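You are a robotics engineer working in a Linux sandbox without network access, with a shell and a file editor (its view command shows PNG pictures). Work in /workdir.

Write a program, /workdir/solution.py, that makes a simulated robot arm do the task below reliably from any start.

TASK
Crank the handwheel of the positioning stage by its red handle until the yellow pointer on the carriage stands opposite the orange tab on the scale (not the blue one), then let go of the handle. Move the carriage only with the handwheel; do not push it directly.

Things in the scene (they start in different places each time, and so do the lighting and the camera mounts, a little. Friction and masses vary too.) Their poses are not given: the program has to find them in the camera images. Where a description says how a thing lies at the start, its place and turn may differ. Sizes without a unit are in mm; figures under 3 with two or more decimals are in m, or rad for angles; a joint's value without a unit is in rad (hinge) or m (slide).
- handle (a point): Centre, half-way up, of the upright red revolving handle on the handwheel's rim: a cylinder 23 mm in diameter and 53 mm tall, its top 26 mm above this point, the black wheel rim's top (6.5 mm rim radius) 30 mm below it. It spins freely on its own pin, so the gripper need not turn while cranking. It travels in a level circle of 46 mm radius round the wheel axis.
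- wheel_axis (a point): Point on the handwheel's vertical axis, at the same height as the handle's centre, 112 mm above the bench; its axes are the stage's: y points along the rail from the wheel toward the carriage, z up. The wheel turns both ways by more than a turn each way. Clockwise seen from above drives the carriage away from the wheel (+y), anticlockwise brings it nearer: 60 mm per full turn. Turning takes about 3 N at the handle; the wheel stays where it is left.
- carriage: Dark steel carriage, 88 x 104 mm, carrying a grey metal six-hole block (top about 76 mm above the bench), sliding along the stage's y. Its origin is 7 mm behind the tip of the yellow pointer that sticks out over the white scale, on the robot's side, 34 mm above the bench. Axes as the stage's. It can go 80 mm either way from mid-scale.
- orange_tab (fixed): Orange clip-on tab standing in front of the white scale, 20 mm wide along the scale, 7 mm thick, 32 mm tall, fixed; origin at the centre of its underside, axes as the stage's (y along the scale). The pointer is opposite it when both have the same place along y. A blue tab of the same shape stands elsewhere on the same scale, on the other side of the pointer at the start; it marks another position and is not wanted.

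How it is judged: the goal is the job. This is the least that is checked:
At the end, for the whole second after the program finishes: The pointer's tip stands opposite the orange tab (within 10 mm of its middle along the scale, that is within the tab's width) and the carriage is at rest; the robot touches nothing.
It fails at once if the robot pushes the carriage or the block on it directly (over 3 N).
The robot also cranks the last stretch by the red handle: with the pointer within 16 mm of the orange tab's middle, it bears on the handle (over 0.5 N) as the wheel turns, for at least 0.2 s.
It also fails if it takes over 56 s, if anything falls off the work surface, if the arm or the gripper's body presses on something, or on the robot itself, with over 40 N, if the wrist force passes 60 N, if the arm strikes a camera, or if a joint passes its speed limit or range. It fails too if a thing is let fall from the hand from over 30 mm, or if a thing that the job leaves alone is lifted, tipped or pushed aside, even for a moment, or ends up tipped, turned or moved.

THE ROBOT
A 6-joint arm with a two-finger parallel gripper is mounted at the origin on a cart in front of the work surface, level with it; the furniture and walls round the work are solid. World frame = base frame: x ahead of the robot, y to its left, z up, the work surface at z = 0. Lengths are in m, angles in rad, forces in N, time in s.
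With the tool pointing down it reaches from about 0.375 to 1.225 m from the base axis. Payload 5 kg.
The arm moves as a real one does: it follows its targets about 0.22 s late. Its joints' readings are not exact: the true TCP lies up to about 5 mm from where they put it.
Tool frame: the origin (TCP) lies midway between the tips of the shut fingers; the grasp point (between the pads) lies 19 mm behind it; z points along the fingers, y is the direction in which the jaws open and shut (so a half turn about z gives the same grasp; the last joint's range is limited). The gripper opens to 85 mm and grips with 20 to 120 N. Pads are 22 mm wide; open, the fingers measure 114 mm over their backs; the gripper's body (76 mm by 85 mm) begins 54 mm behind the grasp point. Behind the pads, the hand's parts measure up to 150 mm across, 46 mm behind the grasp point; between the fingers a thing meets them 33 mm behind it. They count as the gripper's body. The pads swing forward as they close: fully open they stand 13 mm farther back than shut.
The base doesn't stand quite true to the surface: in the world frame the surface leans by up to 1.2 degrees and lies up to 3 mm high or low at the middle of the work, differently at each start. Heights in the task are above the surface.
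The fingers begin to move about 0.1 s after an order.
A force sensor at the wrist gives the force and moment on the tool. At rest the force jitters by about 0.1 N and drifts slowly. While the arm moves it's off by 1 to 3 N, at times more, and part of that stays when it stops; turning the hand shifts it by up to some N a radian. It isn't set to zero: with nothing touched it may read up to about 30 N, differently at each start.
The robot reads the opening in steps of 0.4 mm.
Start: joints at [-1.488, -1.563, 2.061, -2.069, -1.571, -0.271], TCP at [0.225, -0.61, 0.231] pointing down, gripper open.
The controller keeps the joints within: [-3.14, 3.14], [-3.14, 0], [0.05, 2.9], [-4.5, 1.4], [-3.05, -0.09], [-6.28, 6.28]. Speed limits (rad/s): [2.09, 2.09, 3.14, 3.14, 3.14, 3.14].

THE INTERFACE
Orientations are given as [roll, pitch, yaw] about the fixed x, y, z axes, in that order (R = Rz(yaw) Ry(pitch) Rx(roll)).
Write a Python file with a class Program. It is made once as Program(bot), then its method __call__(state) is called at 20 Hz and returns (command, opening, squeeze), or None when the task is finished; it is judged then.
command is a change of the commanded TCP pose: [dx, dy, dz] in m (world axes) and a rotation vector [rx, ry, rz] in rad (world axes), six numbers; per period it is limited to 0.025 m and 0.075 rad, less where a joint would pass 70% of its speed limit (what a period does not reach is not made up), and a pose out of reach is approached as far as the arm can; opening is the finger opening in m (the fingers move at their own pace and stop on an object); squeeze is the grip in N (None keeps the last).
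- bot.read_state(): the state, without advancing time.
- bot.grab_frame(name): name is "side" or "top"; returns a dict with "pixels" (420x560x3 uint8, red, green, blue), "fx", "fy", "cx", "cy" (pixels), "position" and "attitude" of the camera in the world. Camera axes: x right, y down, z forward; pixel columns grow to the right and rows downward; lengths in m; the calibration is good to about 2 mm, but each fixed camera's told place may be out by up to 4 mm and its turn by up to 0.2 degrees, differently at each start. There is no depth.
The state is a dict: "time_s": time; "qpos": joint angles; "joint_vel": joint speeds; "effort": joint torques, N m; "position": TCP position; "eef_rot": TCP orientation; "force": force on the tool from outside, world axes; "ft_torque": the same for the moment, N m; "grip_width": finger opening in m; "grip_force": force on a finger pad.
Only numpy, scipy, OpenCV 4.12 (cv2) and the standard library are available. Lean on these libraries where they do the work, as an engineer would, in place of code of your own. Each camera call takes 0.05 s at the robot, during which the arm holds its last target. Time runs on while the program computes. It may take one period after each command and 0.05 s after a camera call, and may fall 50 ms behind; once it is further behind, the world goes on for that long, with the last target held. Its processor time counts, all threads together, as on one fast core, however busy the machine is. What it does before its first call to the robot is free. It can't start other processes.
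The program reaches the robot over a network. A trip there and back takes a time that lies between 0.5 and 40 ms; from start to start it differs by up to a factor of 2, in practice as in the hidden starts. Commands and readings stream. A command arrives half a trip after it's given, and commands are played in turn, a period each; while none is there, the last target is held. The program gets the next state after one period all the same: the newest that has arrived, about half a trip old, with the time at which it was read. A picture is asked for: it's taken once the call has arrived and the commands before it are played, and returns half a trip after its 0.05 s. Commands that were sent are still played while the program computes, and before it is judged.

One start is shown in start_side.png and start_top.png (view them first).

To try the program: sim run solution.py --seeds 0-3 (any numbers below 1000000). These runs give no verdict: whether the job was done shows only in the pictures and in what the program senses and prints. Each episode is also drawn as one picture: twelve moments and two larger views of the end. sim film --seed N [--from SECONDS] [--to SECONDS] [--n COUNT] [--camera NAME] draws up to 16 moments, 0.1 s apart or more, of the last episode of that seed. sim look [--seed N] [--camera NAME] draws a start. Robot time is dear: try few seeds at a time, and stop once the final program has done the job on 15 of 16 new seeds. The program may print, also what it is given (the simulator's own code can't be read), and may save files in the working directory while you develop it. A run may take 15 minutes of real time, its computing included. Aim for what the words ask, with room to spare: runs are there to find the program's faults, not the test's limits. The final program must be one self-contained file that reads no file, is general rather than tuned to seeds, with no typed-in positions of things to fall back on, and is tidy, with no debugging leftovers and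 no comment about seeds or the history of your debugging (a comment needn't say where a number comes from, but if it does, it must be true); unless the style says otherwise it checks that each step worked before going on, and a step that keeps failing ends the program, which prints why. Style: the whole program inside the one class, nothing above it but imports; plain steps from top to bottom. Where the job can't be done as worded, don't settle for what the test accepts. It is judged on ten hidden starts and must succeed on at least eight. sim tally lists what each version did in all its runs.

View /workdir/start_side.png

View /workdir/start_top.png

```bash
cd /workdir; ls -la; sim --help; sim run --help; sim look --help; sim film --help; nproc
```

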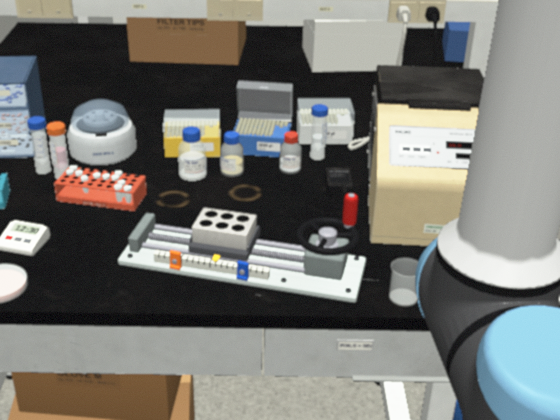

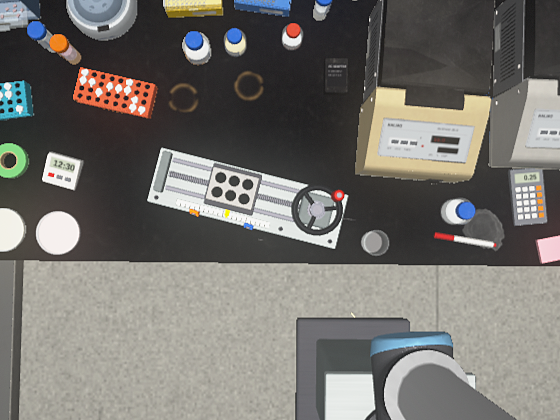

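```text
total 704
drwxr-xr-x  3 agent agent   4096 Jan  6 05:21 .
drwxr-xr-x 23 root  root    4096 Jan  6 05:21 ..
drwxr-xr-x  2 agent agent   4096 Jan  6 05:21 pics
-rw-r--r--  1 agent agent 362469 Jan  1  1970 start_side.png
-rw-r--r--  1 agent agent 342302 Jan  1  1970 start_top.png
usage: sim [-h] {run,look,film,tally} ...

positional arguments:
  {run,look,film,tally}

options:
  -h, --help            show this help message and exit
usage: sim run [-h] [--seeds SEEDS] [--film] program

positional arguments:
  program

options:
  -h, --help     show this help message and exit
  --seeds SEEDS
  --film
usage: sim look [-h] [--seed SEED] [--camera CAMERA]

options:
  -h, --help       show this help message and exit
  --seed SEED
  --camera CAMERA
usage: sim film [-h] [--seed SEED] [--from START] [--to STOP] [--n N]
                [--camera CAMERA]

options:
  -h, --help       show this help message and exit
  --seed SEED
  --from START
  --to STOP
  --n N
  --camera CAMERA
4
```

```bash
cd /workdir; mkdir -p dev; cat > dev/grab.py <<'E'
import numpy as np, pickle, time
class Program:
    def __init__(s,bot):
        s.bot=bot
        d={n:bot.grab_frame(n) for n in('side','top')}
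        d['state']=bot.read_state()
        print(d['state'])
        for n in('side','top'): print({k:v for k,v in d[n].items() if k!='pixels'})
        pickle.dump(d,open('/workdir/dev/f_%d.pkl'%int(time.time()*1000),'wb'))
    def __call__(s,st): return None
E
sim look --seed 1; sim look --seed 2 --camera top;  sim run dev/grab.py --seeds 0-7; ls dev pics; sim tally
```

```text
picture: /workdir/pics/look_1.png
picture: /workdir/pics/look_2.png
seed 0: ran (1.41 s)
  peaks (forces smoothed over 0.04 s; joint_speed as a share of its limit): {'wrist_N': 0.03, 'joint_speed': 0.0}
  printed:
    {'time_s': 0.1083, 'qpos': array([-1.48800341, -1.56330053,  2.06119633, -2.06879835, -1.57080202,
           -0.27099481]), 'joint_vel': array([ 0.00092796, -0.00205079, -0.00225629,  0.00022166,  0.00075454,
            0.00155315]), 'effort': array([-4.01970105e-01, -4.12989703e+01, -4.17383290e+01, -4.16385589e+00,
            1.61558083e-02, -1.82638129e-03]), 'position': array([ 0.22519635, -0.60976555,  0.23134857]), 'eef_rot': array([ 3.14155873e+00, -1.00832288e-04, -1.21700860e+00]), 'force': array([  4.30113844,   8.56526205, -14.2083216 ]), 'ft_torque': array([ 0.28694084, -0.01407436,  0.08355672]), 'grip_force': 0.0, 'grip_width': 0.085426}
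    {'fx': 796.8956612631727, 'fy': 796.8956612631727, 'cx': 258.7016859024209, 'cy': 211.29126237182743, 'position': array([-0.60569606,  0.27334442,  0.80455783]), 'attitude': array([-2.13104323,  0.02839867, -1.58375227])}
    {'fx': 670.5290882248556, 'fy': 670.5290882248556, 'cx': 274.684440624138, 'cy': 192.93935956226417, 'position': array([0.47043155, 0.29676078, 1.41386634]), 'attitude': array([-3.09295956,  0.00948301, -1.56668558])}
seed 1: ran (1.41 s)
  peaks (forces smoothed over 0.04 s; joint_speed as a share of its limit): {'wrist_N': 0.03, 'joint_speed': 0.0}
  printed:
    {'time_s': 0.1083, 'qpos': array([-1.48800308, -1.56330096,  2.06119548, -2.06879556, -1.57079852,
           -0.27100355]), 'joint_vel': array([ 1.92309305e-04,  1.20663428e-03, -2.88408547e-04, -5.34661189e-04,
            2.88513799e-05, -6.66063721e-05]), 'effort': array([ 7.28342198e-01, -4.21199480e+01, -4.14979992e+01, -4.14408229e+00,
            3.97611236e-02,  1.25177025e-02]), 'position': array([ 0.22519753, -0.60976504,  0.23134903]), 'eef_rot': array([ 3.14156251e+00, -1.00313218e-04, -1.21699953e+00]), 'force': array([ 1.41670818, -8.05941186, -3.63193604]), 'ft_torque': array([0.01435964, 0.00592571, 0.01471621]), 'grip_force': 0.0, 'grip_width': 0.085426}
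    {'fx': 796.8956612631727, 'fy': 796.8956612631727, 'cx': 258.7016859024209, 'cy': 211.29126237182743, 'position': array([-0.57463149,  0.28841158,  0.84282991]), 'attitude': array([-2.17700349,  0.00577903, -1.58997906])}
    {'fx': 670.5290882248556, 'fy': 670.5290882248556, 'cx': 274.684440624138, 'cy': 192.93935956226417, 'position': array([0.49551666, 0.3025965 , 1.40870029]), 'attitude': array([-3.13381303, -0.00884691, -1.5900507 ])}
seed 2: ran (1.41 s)
  peaks (forces smoothed over 0.04 s; joint_speed as a share of its limit): {'wrist_N': 0.03, 'joint_speed': 0.0}
  printed:
    {'time_s': 0.1083, 'qpos': array([-1.48800008, -1.56330075,  2.06119681, -2.06880412, -1.5708008 ,
           -0.27100563]), 'joint_vel': array([-9.24350786e-04,  9.46133092e-04,  2.84350874e-03,  1.51603938e-03,
           -1.52038973e-05,  4.70370250e-04]), 'effort': array([-6.57105085e-01, -4.11510799e+01, -4.17762549e+01, -4.14677057e+00,
           -8.81845229e-03,  9.81226601e-03]), 'position': array([ 0.22519884, -0.60976616,  0.2313491 ]), 'eef_rot': array([ 3.14155843e+00, -1.06466398e-04, -1.21699445e+00]), 'force': array([ -0.40420071,  -3.2562446 , -12.09418053]), 'ft_torque': array([ 0.07492656, -0.17735111,  0.04617761]), 'grip_force': 0.0, 'grip_width': 0.085426}
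    {'fx': 796.8956612631727, 'fy': 796.8956612631727, 'cx': 258.7016859024209, 'cy': 211.29126237182743, 'position': array([-0.58679602,  0.26987983,  0.81458827]), 'attitude': array([-2.12992779,  0.03450584, -1.55942481])}
    {'fx': 670.5290882248556, 'fy': 670.5290882248556, 'cx': 274.684440624138, 'cy': 192.93935956226417, 'position': array([0.45166244, 0.27458205, 1.43381998]), 'attitude': array([-3.09282527,  0.0176519 , -1.59989664])}
seed 3: ran (1.41 s)
  peaks (forces smoothed over 0.04 s; joint_speed as a share of its limit): {'wrist_N': 0.03, 'joint_speed': 0.0}
  printed:
    {'time_s': 0.1083, 'qpos': array([-1.48799678, -1.56329409,  2.06121218, -2.06879656, -1.57080509,
           -0.2710037 ]), 'joint_vel': array([-0.00131244,  0.00010708,  0.00027527, -0.00021878, -0.00202563,
            0.0002451 ]), 'effort': array([-9.92012520e-01, -4.18392219e+01, -4.15721708e+01, -4.13660254e+00,
           -1.81833050e-02, -1.31512547e-02]), 'position': array([ 0.22519874, -0.60975505,  0.23133446]), 'eef_rot': array([ 3.14156222e+00, -7.67974493e-05, -1.21699308e+00]), 'force': array([ 4.05038781, -0.00445415,  0.24740626]), 'ft_torque': array([-0.00984725, -0.05388626,  0.04073141]), 'grip_force': 0.0, 'grip_width': 0.085426}
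    {'fx': 796.8956612631727, 'fy': 796.8956612631727, 'cx': 258.7016859024209, 'cy': 211.29126237182743, 'position': array([-0.62225224,  0.27324088,  0.79060481]), 'attitude': array([-2.120492  , -0.02187767, -1.53248941])}
    {'fx': 670.5290882248556, 'fy': 670.5290882248556, 'cx': 274.684440624138, 'cy': 192.93935956226417, 'position': array([0.44383454, 0.28571049, 1.42641711]), 'attitude': array([-3.0896802 ,  0.0099705 , -1.58326224])}
seed 4: ran (1.41 s)
  peaks (forces smoothed over 0.04 s; joint_speed as a share of its limit): {'wrist_N': 0.04, 'joint_speed': 0.0}
  printed:
    {'time_s': 0.1083, 'qpos': array([-1.48800429, -1.56330259,  2.06120354, -2.06879931, -1.57079508,
           -0.27100439]), 'joint_vel': array([ 2.19044976e-03,  2.38854545e-03, -5.98596347e-04,  8.09987083e-04,
            2.51206360e-05,  1.00895532e-03]), 'effort': array([ 6.09662565e-01, -4.22990060e+01, -4.14198515e+01, -4.13180733e+00,
            3.71411276e-02,  3.24087874e-04]), 'position': array([ 0.22519749, -0.60976171,  0.23134549]), 'eef_rot': array([ 3.14156654e+00, -9.86386887e-05, -1.21699990e+00]), 'force': array([-9.8134265 , -0.6726165 , -3.04982204]), 'ft_torque': array([-0.03902247,  0.27605848,  0.07779167]), 'grip_force': 0.0, 'grip_width': 0.085426}
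    {'fx': 796.8956612631727, 'fy': 796.8956612631727, 'cx': 258.7016859024209, 'cy': 211.29126237182743, 'position': array([-0.58857872,  0.29241123,  0.84181844]), 'attitude': array([-2.14587042, -0.02445542, -1.56831829])}
    {'fx': 670.5290882248556, 'fy': 670.5290882248556, 'cx': 274.684440624138, 'cy': 192.93935956226417, 'position': array([0.49019572, 0.30550643, 1.40901832]), 'attitude': array([-3.10072606, -0.00993623, -1.60183115])}
seed 5: ran (1.41 s)
  peaks (forces smoothed over 0.04 s; joint_speed as a share of its limit): {'wrist_N': 0.05, 'joint_speed': 0.0}
  printed:
    {'time_s': 0.1083, 'qpos': array([-1.48800624, -1.56330381,  2.06119799, -2.06879528, -1.57080138,
           -0.2710015 ]), 'joint_vel': array([ 0.00035563,  0.00145348,  0.00102873, -0.00054205, -0.00049628,
           -0.00030569]), 'effort': array([-6.23577134e-01, -4.08516895e+01, -4.18590229e+01, -4.14441457e+00,
            1.90039361e-02,  1.40241198e-02]), 'position': array([ 0.22519464, -0.60976419,  0.23134921]), 'eef_rot': array([ 3.14155974e+00, -9.95923403e-05, -1.21700474e+00]), 'force': array([  1.92789957, -10.03278635,  -2.03629835]), 'ft_torque': array([-0.6815027 , -0.08377806, -0.29417527]), 'grip_force': 0.0, 'grip_width': 0.085426}
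    {'fx': 796.8956612631727, 'fy': 796.8956612631727, 'cx': 258.7016859024209, 'cy': 211.29126237182743, 'position': array([-0.57508872,  0.26444716,  0.80753137]), 'attitude': array([-2.14952528,  0.03615407, -1.55268584])}
    {'fx': 670.5290882248556, 'fy': 670.5290882248556, 'cx': 274.684440624138, 'cy': 192.93935956226417, 'position': array([0.44696292, 0.27579245, 1.43543772]), 'attitude': array([-3.08385916,  0.01447407, -1.58977129])}
seed 6: ran (1.41 s)
  peaks (forces smoothed over 0.04 s; joint_speed as a share of its limit): {'wrist_N': 0.03, 'joint_speed': 0.0}
  printed:
    {'time_s': 0.1083, 'qpos': array([-1.48799039, -1.56330536,  2.06119547, -2.06880656, -1.5708062 ,
           -0.27099736]), 'joint_vel': array([0.00082973, 0.00234901, 0.00133889, 0.00027547, 0.00064816,
           0.00084229]), 'effort': array([ 4.40582973e-01, -4.17745324e+01, -4.15844536e+01, -4.17097858e+00,
            1.26121064e-02, -9.78793128e-03]), 'position': array([ 0.22520329, -0.60976533,  0.23135311]), 'eef_rot': array([ 3.14155098e+00, -1.13095085e-04, -1.21699303e+00]), 'force': array([-4.54842262, 11.33604956,  1.04333502]), 'ft_torque': array([ 0.34156608,  0.17760649, -0.33144284]), 'grip_force': 0.0, 'grip_width': 0.085426}
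    {'fx': 796.8956612631727, 'fy': 796.8956612631727, 'cx': 258.7016859024209, 'cy': 211.29126237182743, 'position': array([-0.59060821,  0.27168889,  0.84379852]), 'attitude': array([-2.16001541,  0.00222002, -1.54087061])}
    {'fx': 670.5290882248556, 'fy': 670.5290882248556, 'cx': 274.684440624138, 'cy': 192.93935956226417, 'position': array([0.47563983, 0.27705499, 1.43536923]), 'attitude': array([-3.11209549,  0.00816167, -1.54682944])}
seed 7: ran (1.41 s)
  peaks (forces smoothed over 0.04 s; joint_speed as a share of its limit): {'wrist_N': 0.03, 'joint_speed': 0.0}
  printed:
    {'time_s': 0.1083, 'qpos': array([-1.48799763, -1.56329239,  2.061201  , -2.0687988 , -1.57079714,
           -0.27100142]), 'joint_vel': array([-5.84808396e-05, -5.40942121e-04,  1.28696540e-03,  7.15699643e-04,
           -6.66455894e-04,  1.49018984e-03]), 'effort': array([-9.41936071e-01, -4.09890935e+01, -4.18205825e+01, -4.15440447e+00,
           -5.79169942e-03,  2.86010836e-03]), 'position': array([ 0.22520111, -0.60976205,  0.23134062]), 'eef_rot': array([ 3.14156674e+00, -9.02205662e-05, -1.21699621e+00]), 'force': array([ 2.39038638, -7.80862748,  0.91098456]), 'ft_torque': array([-0.19116865, -0.06663986, -0.07690348]), 'grip_force': 0.0, 'grip_width': 0.085426}
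    {'fx': 796.8956612631727, 'fy': 796.8956612631727, 'cx': 258.7016859024209, 'cy': 211.29126237182743, 'position': array([-0.6114987 ,  0.24908012,  0.78417088]), 'attitude': array([-2.11245250e+00, -1.78246987e-03, -1.53597283e+00])}
    {'fx': 670.5290882248556, 'fy': 670.5290882248556, 'cx': 274.684440624138, 'cy': 192.93935956226417, 'position': array([0.46026096, 0.28953996, 1.40420731]), 'attitude': array([-3.10521519, -0.01253666, -1.58647265])}
8 run
dev:
f_1799212911950.pkl
f_1799212912654.pkl
f_1799212912806.pkl
f_1799212912834.pkl
f_1799212916286.pkl
f_1799212916470.pkl
f_1799212916692.pkl
f_1799212916875.pkl
grab.py

pics:
look_1.png
look_2.png
version 1, dev/grab.py: 8 runs, on seeds 0-7; peak wrist force 0 N, highest fall 0 mm, largest shift of a thing to be left alone 0 mm
The program as it stands hasn't run.
```

```bash
cd /workdir; cat > dev/mont.py <<'E'
import pickle,glob,cv2,numpy as np
fs=sorted(glob.glob('dev/f_*.pkl'))
D=[pickle.load(open(f,'rb')) for f in fs]
for n in('side','top'):
    ims=[d[n]['pixels'][...,::-1] for d in D]
    cv2.imwrite(f'dev/m_{n}.png',np.vstack([np.hstack(ims[i:i+3]) for i in (0,3)]+[np.hstack(ims[6:8]+[ims[0]*0])]))
E
python3 dev/mont.py
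```

View /workdir/dev/m_side.png

View /workdir/dev/m_top.png

View /workdir/pics/look_1.png

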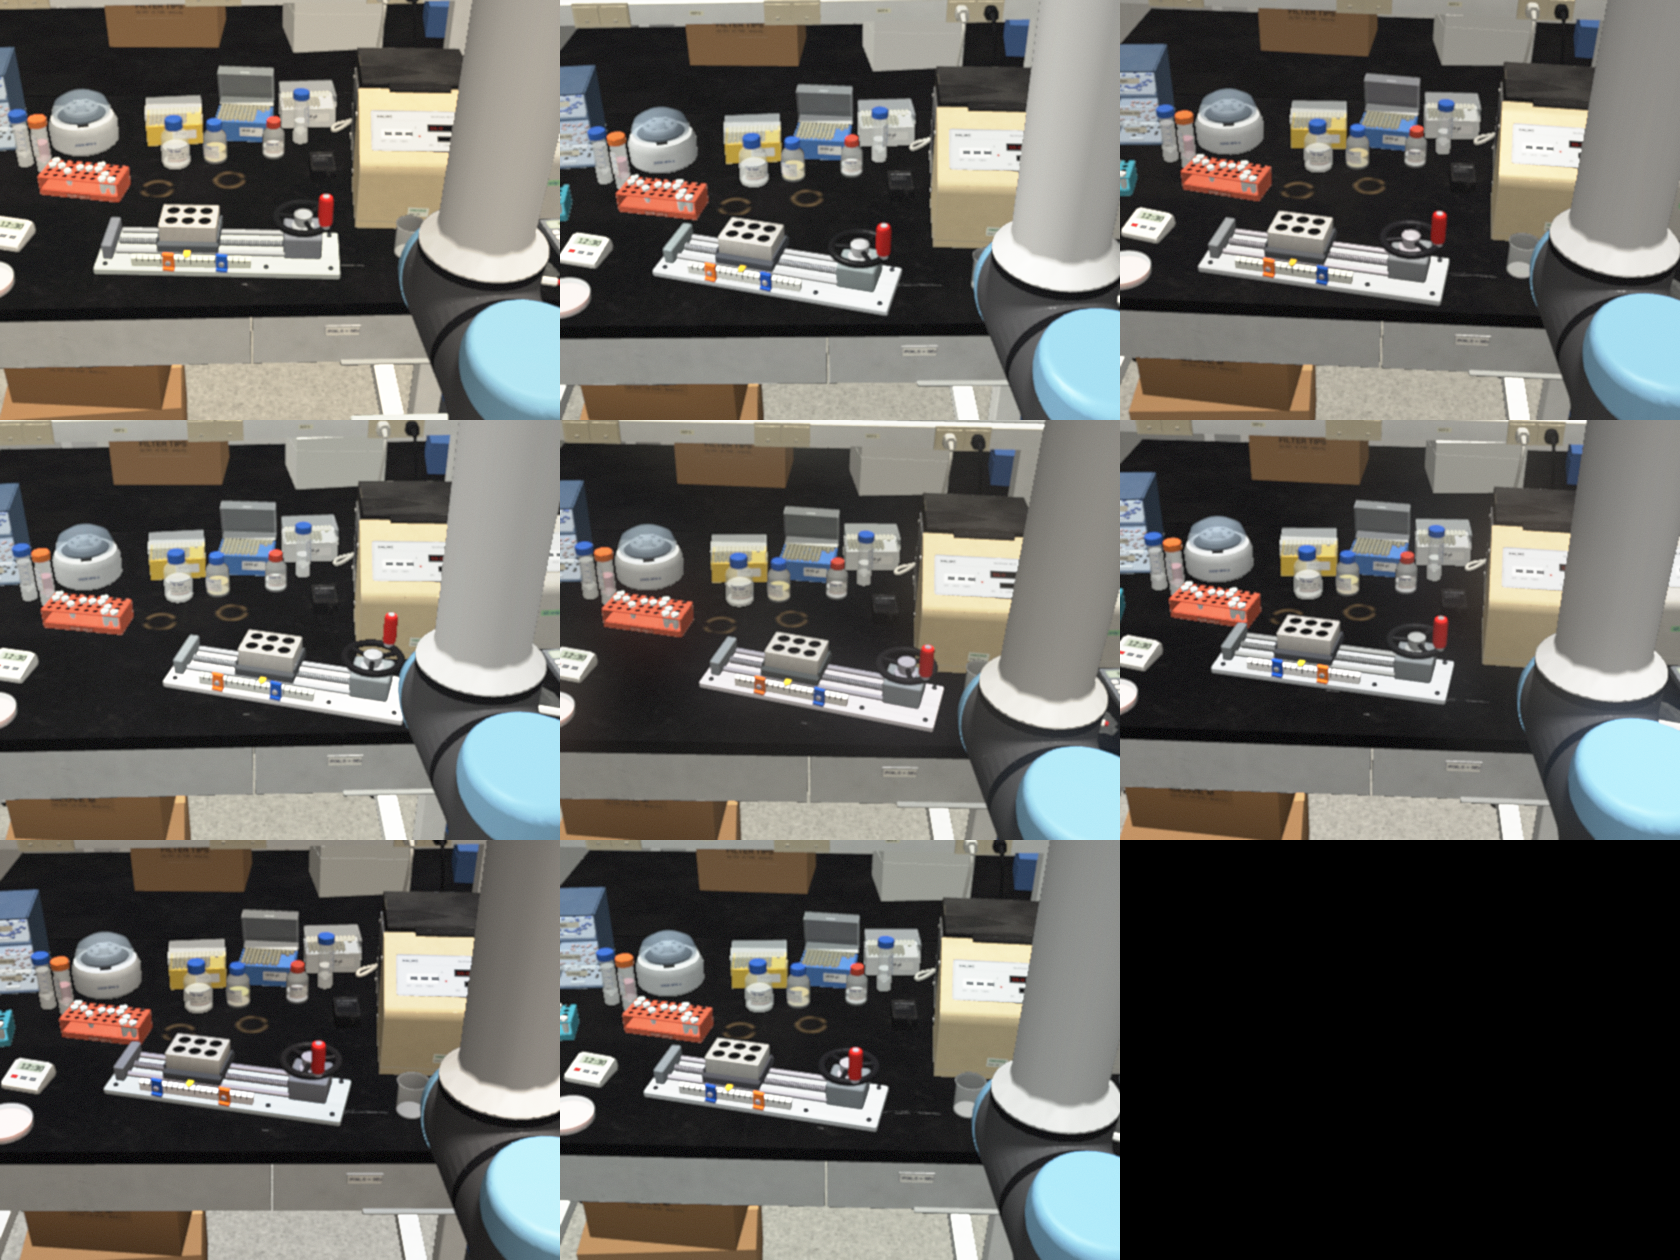

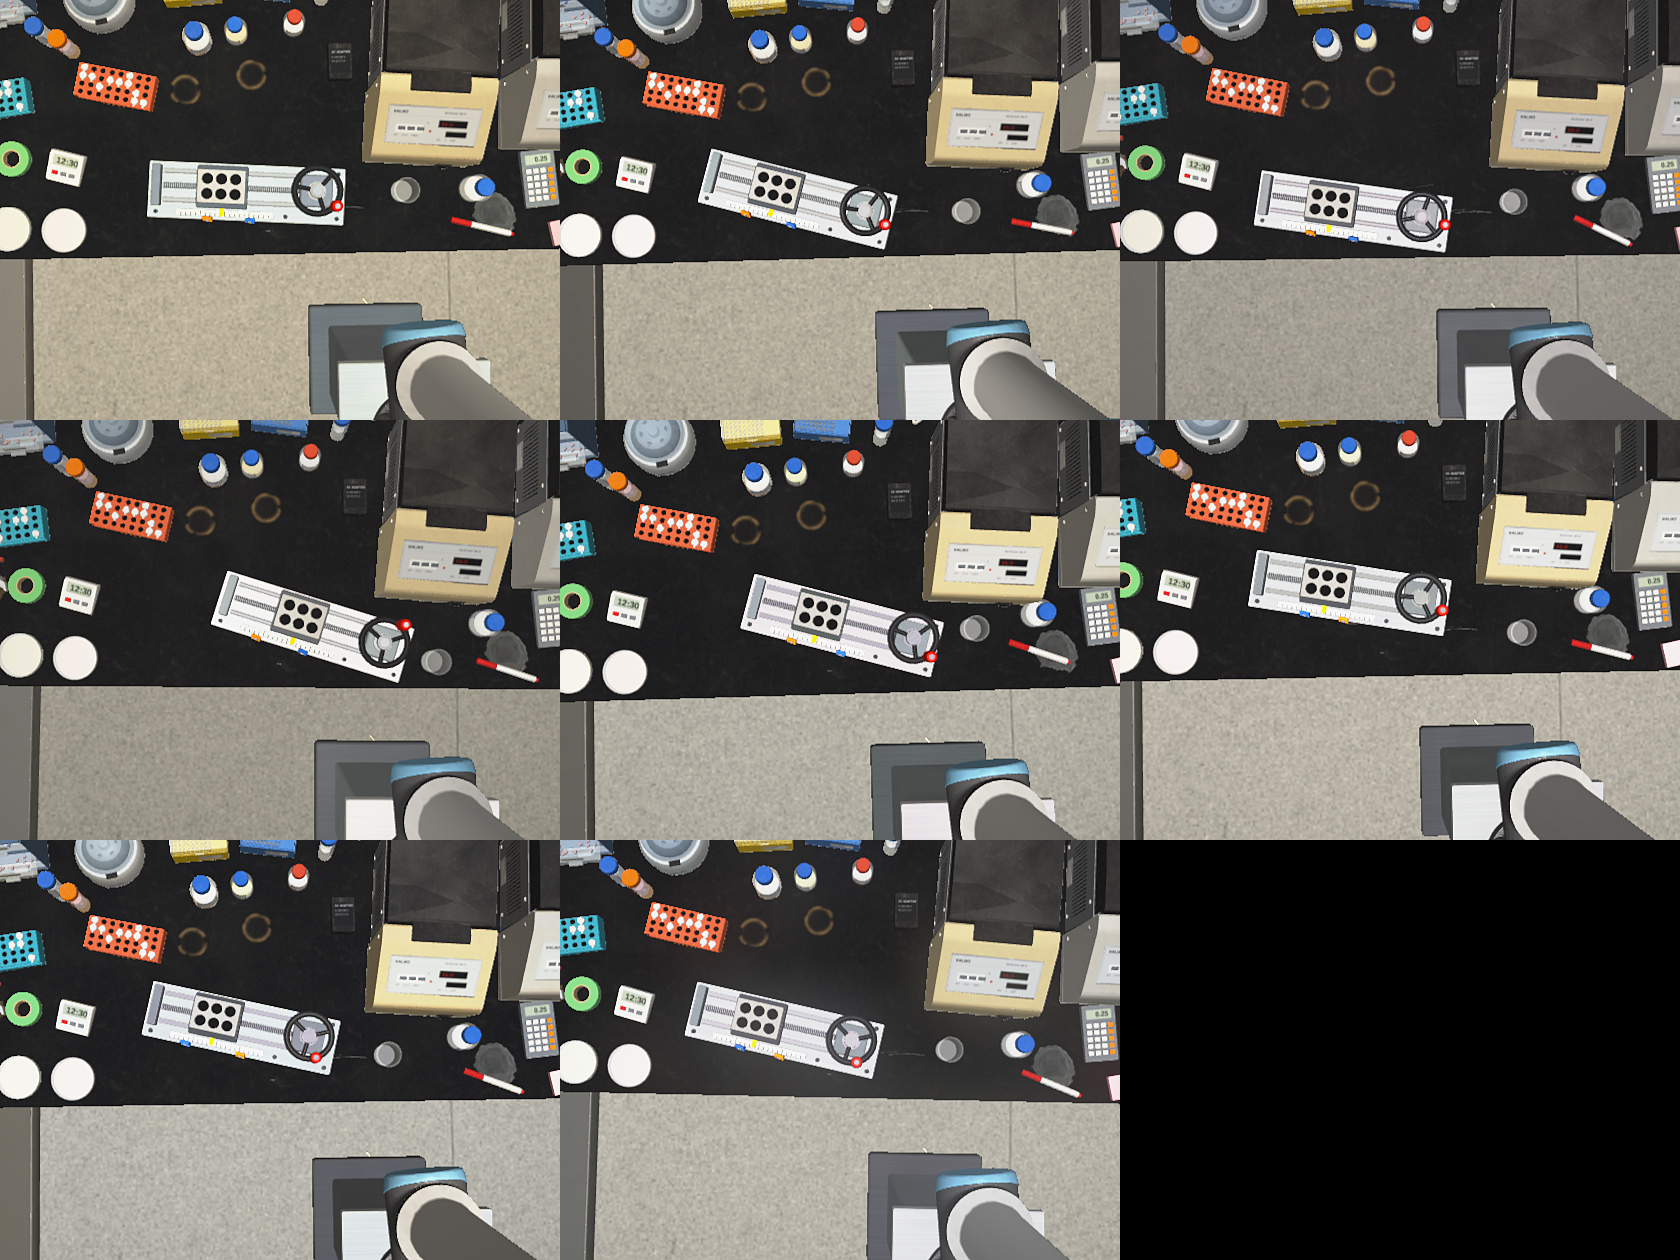

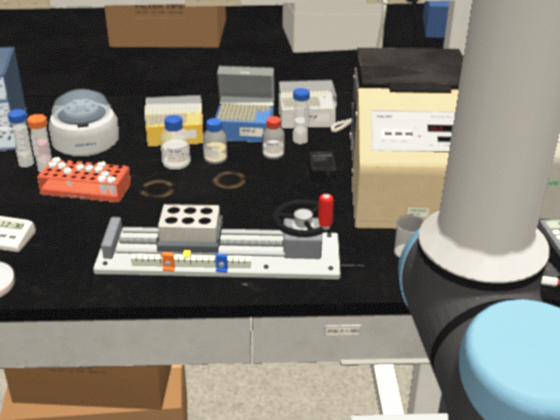

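```bash
cd /workdir; cat > dev/zoom.py <<'E'
import pickle,glob,cv2,numpy as np
fs=sorted(glob.glob('dev/f_*.pkl'))
D=[pickle.load(open(f,'rb')) for f in fs]
o=[]
for i,n,x,y in[(0,'top',130,130),(0,'side',90,180),(3,'top',180,140),(3,'side',160,185)]:
    o.append(cv2.resize(D[i][n]['pixels'][y:y+130,x:x+260,::-1],None,fx=4,fy=4,interpolation=cv2.INTER_CUBIC))
cv2.imwrite('dev/z.png',np.vstack([np.hstack(o[:2]),np.hstack(o[2:])]))
E
python3 dev/zoom.py
```

View /workdir/dev/z.png

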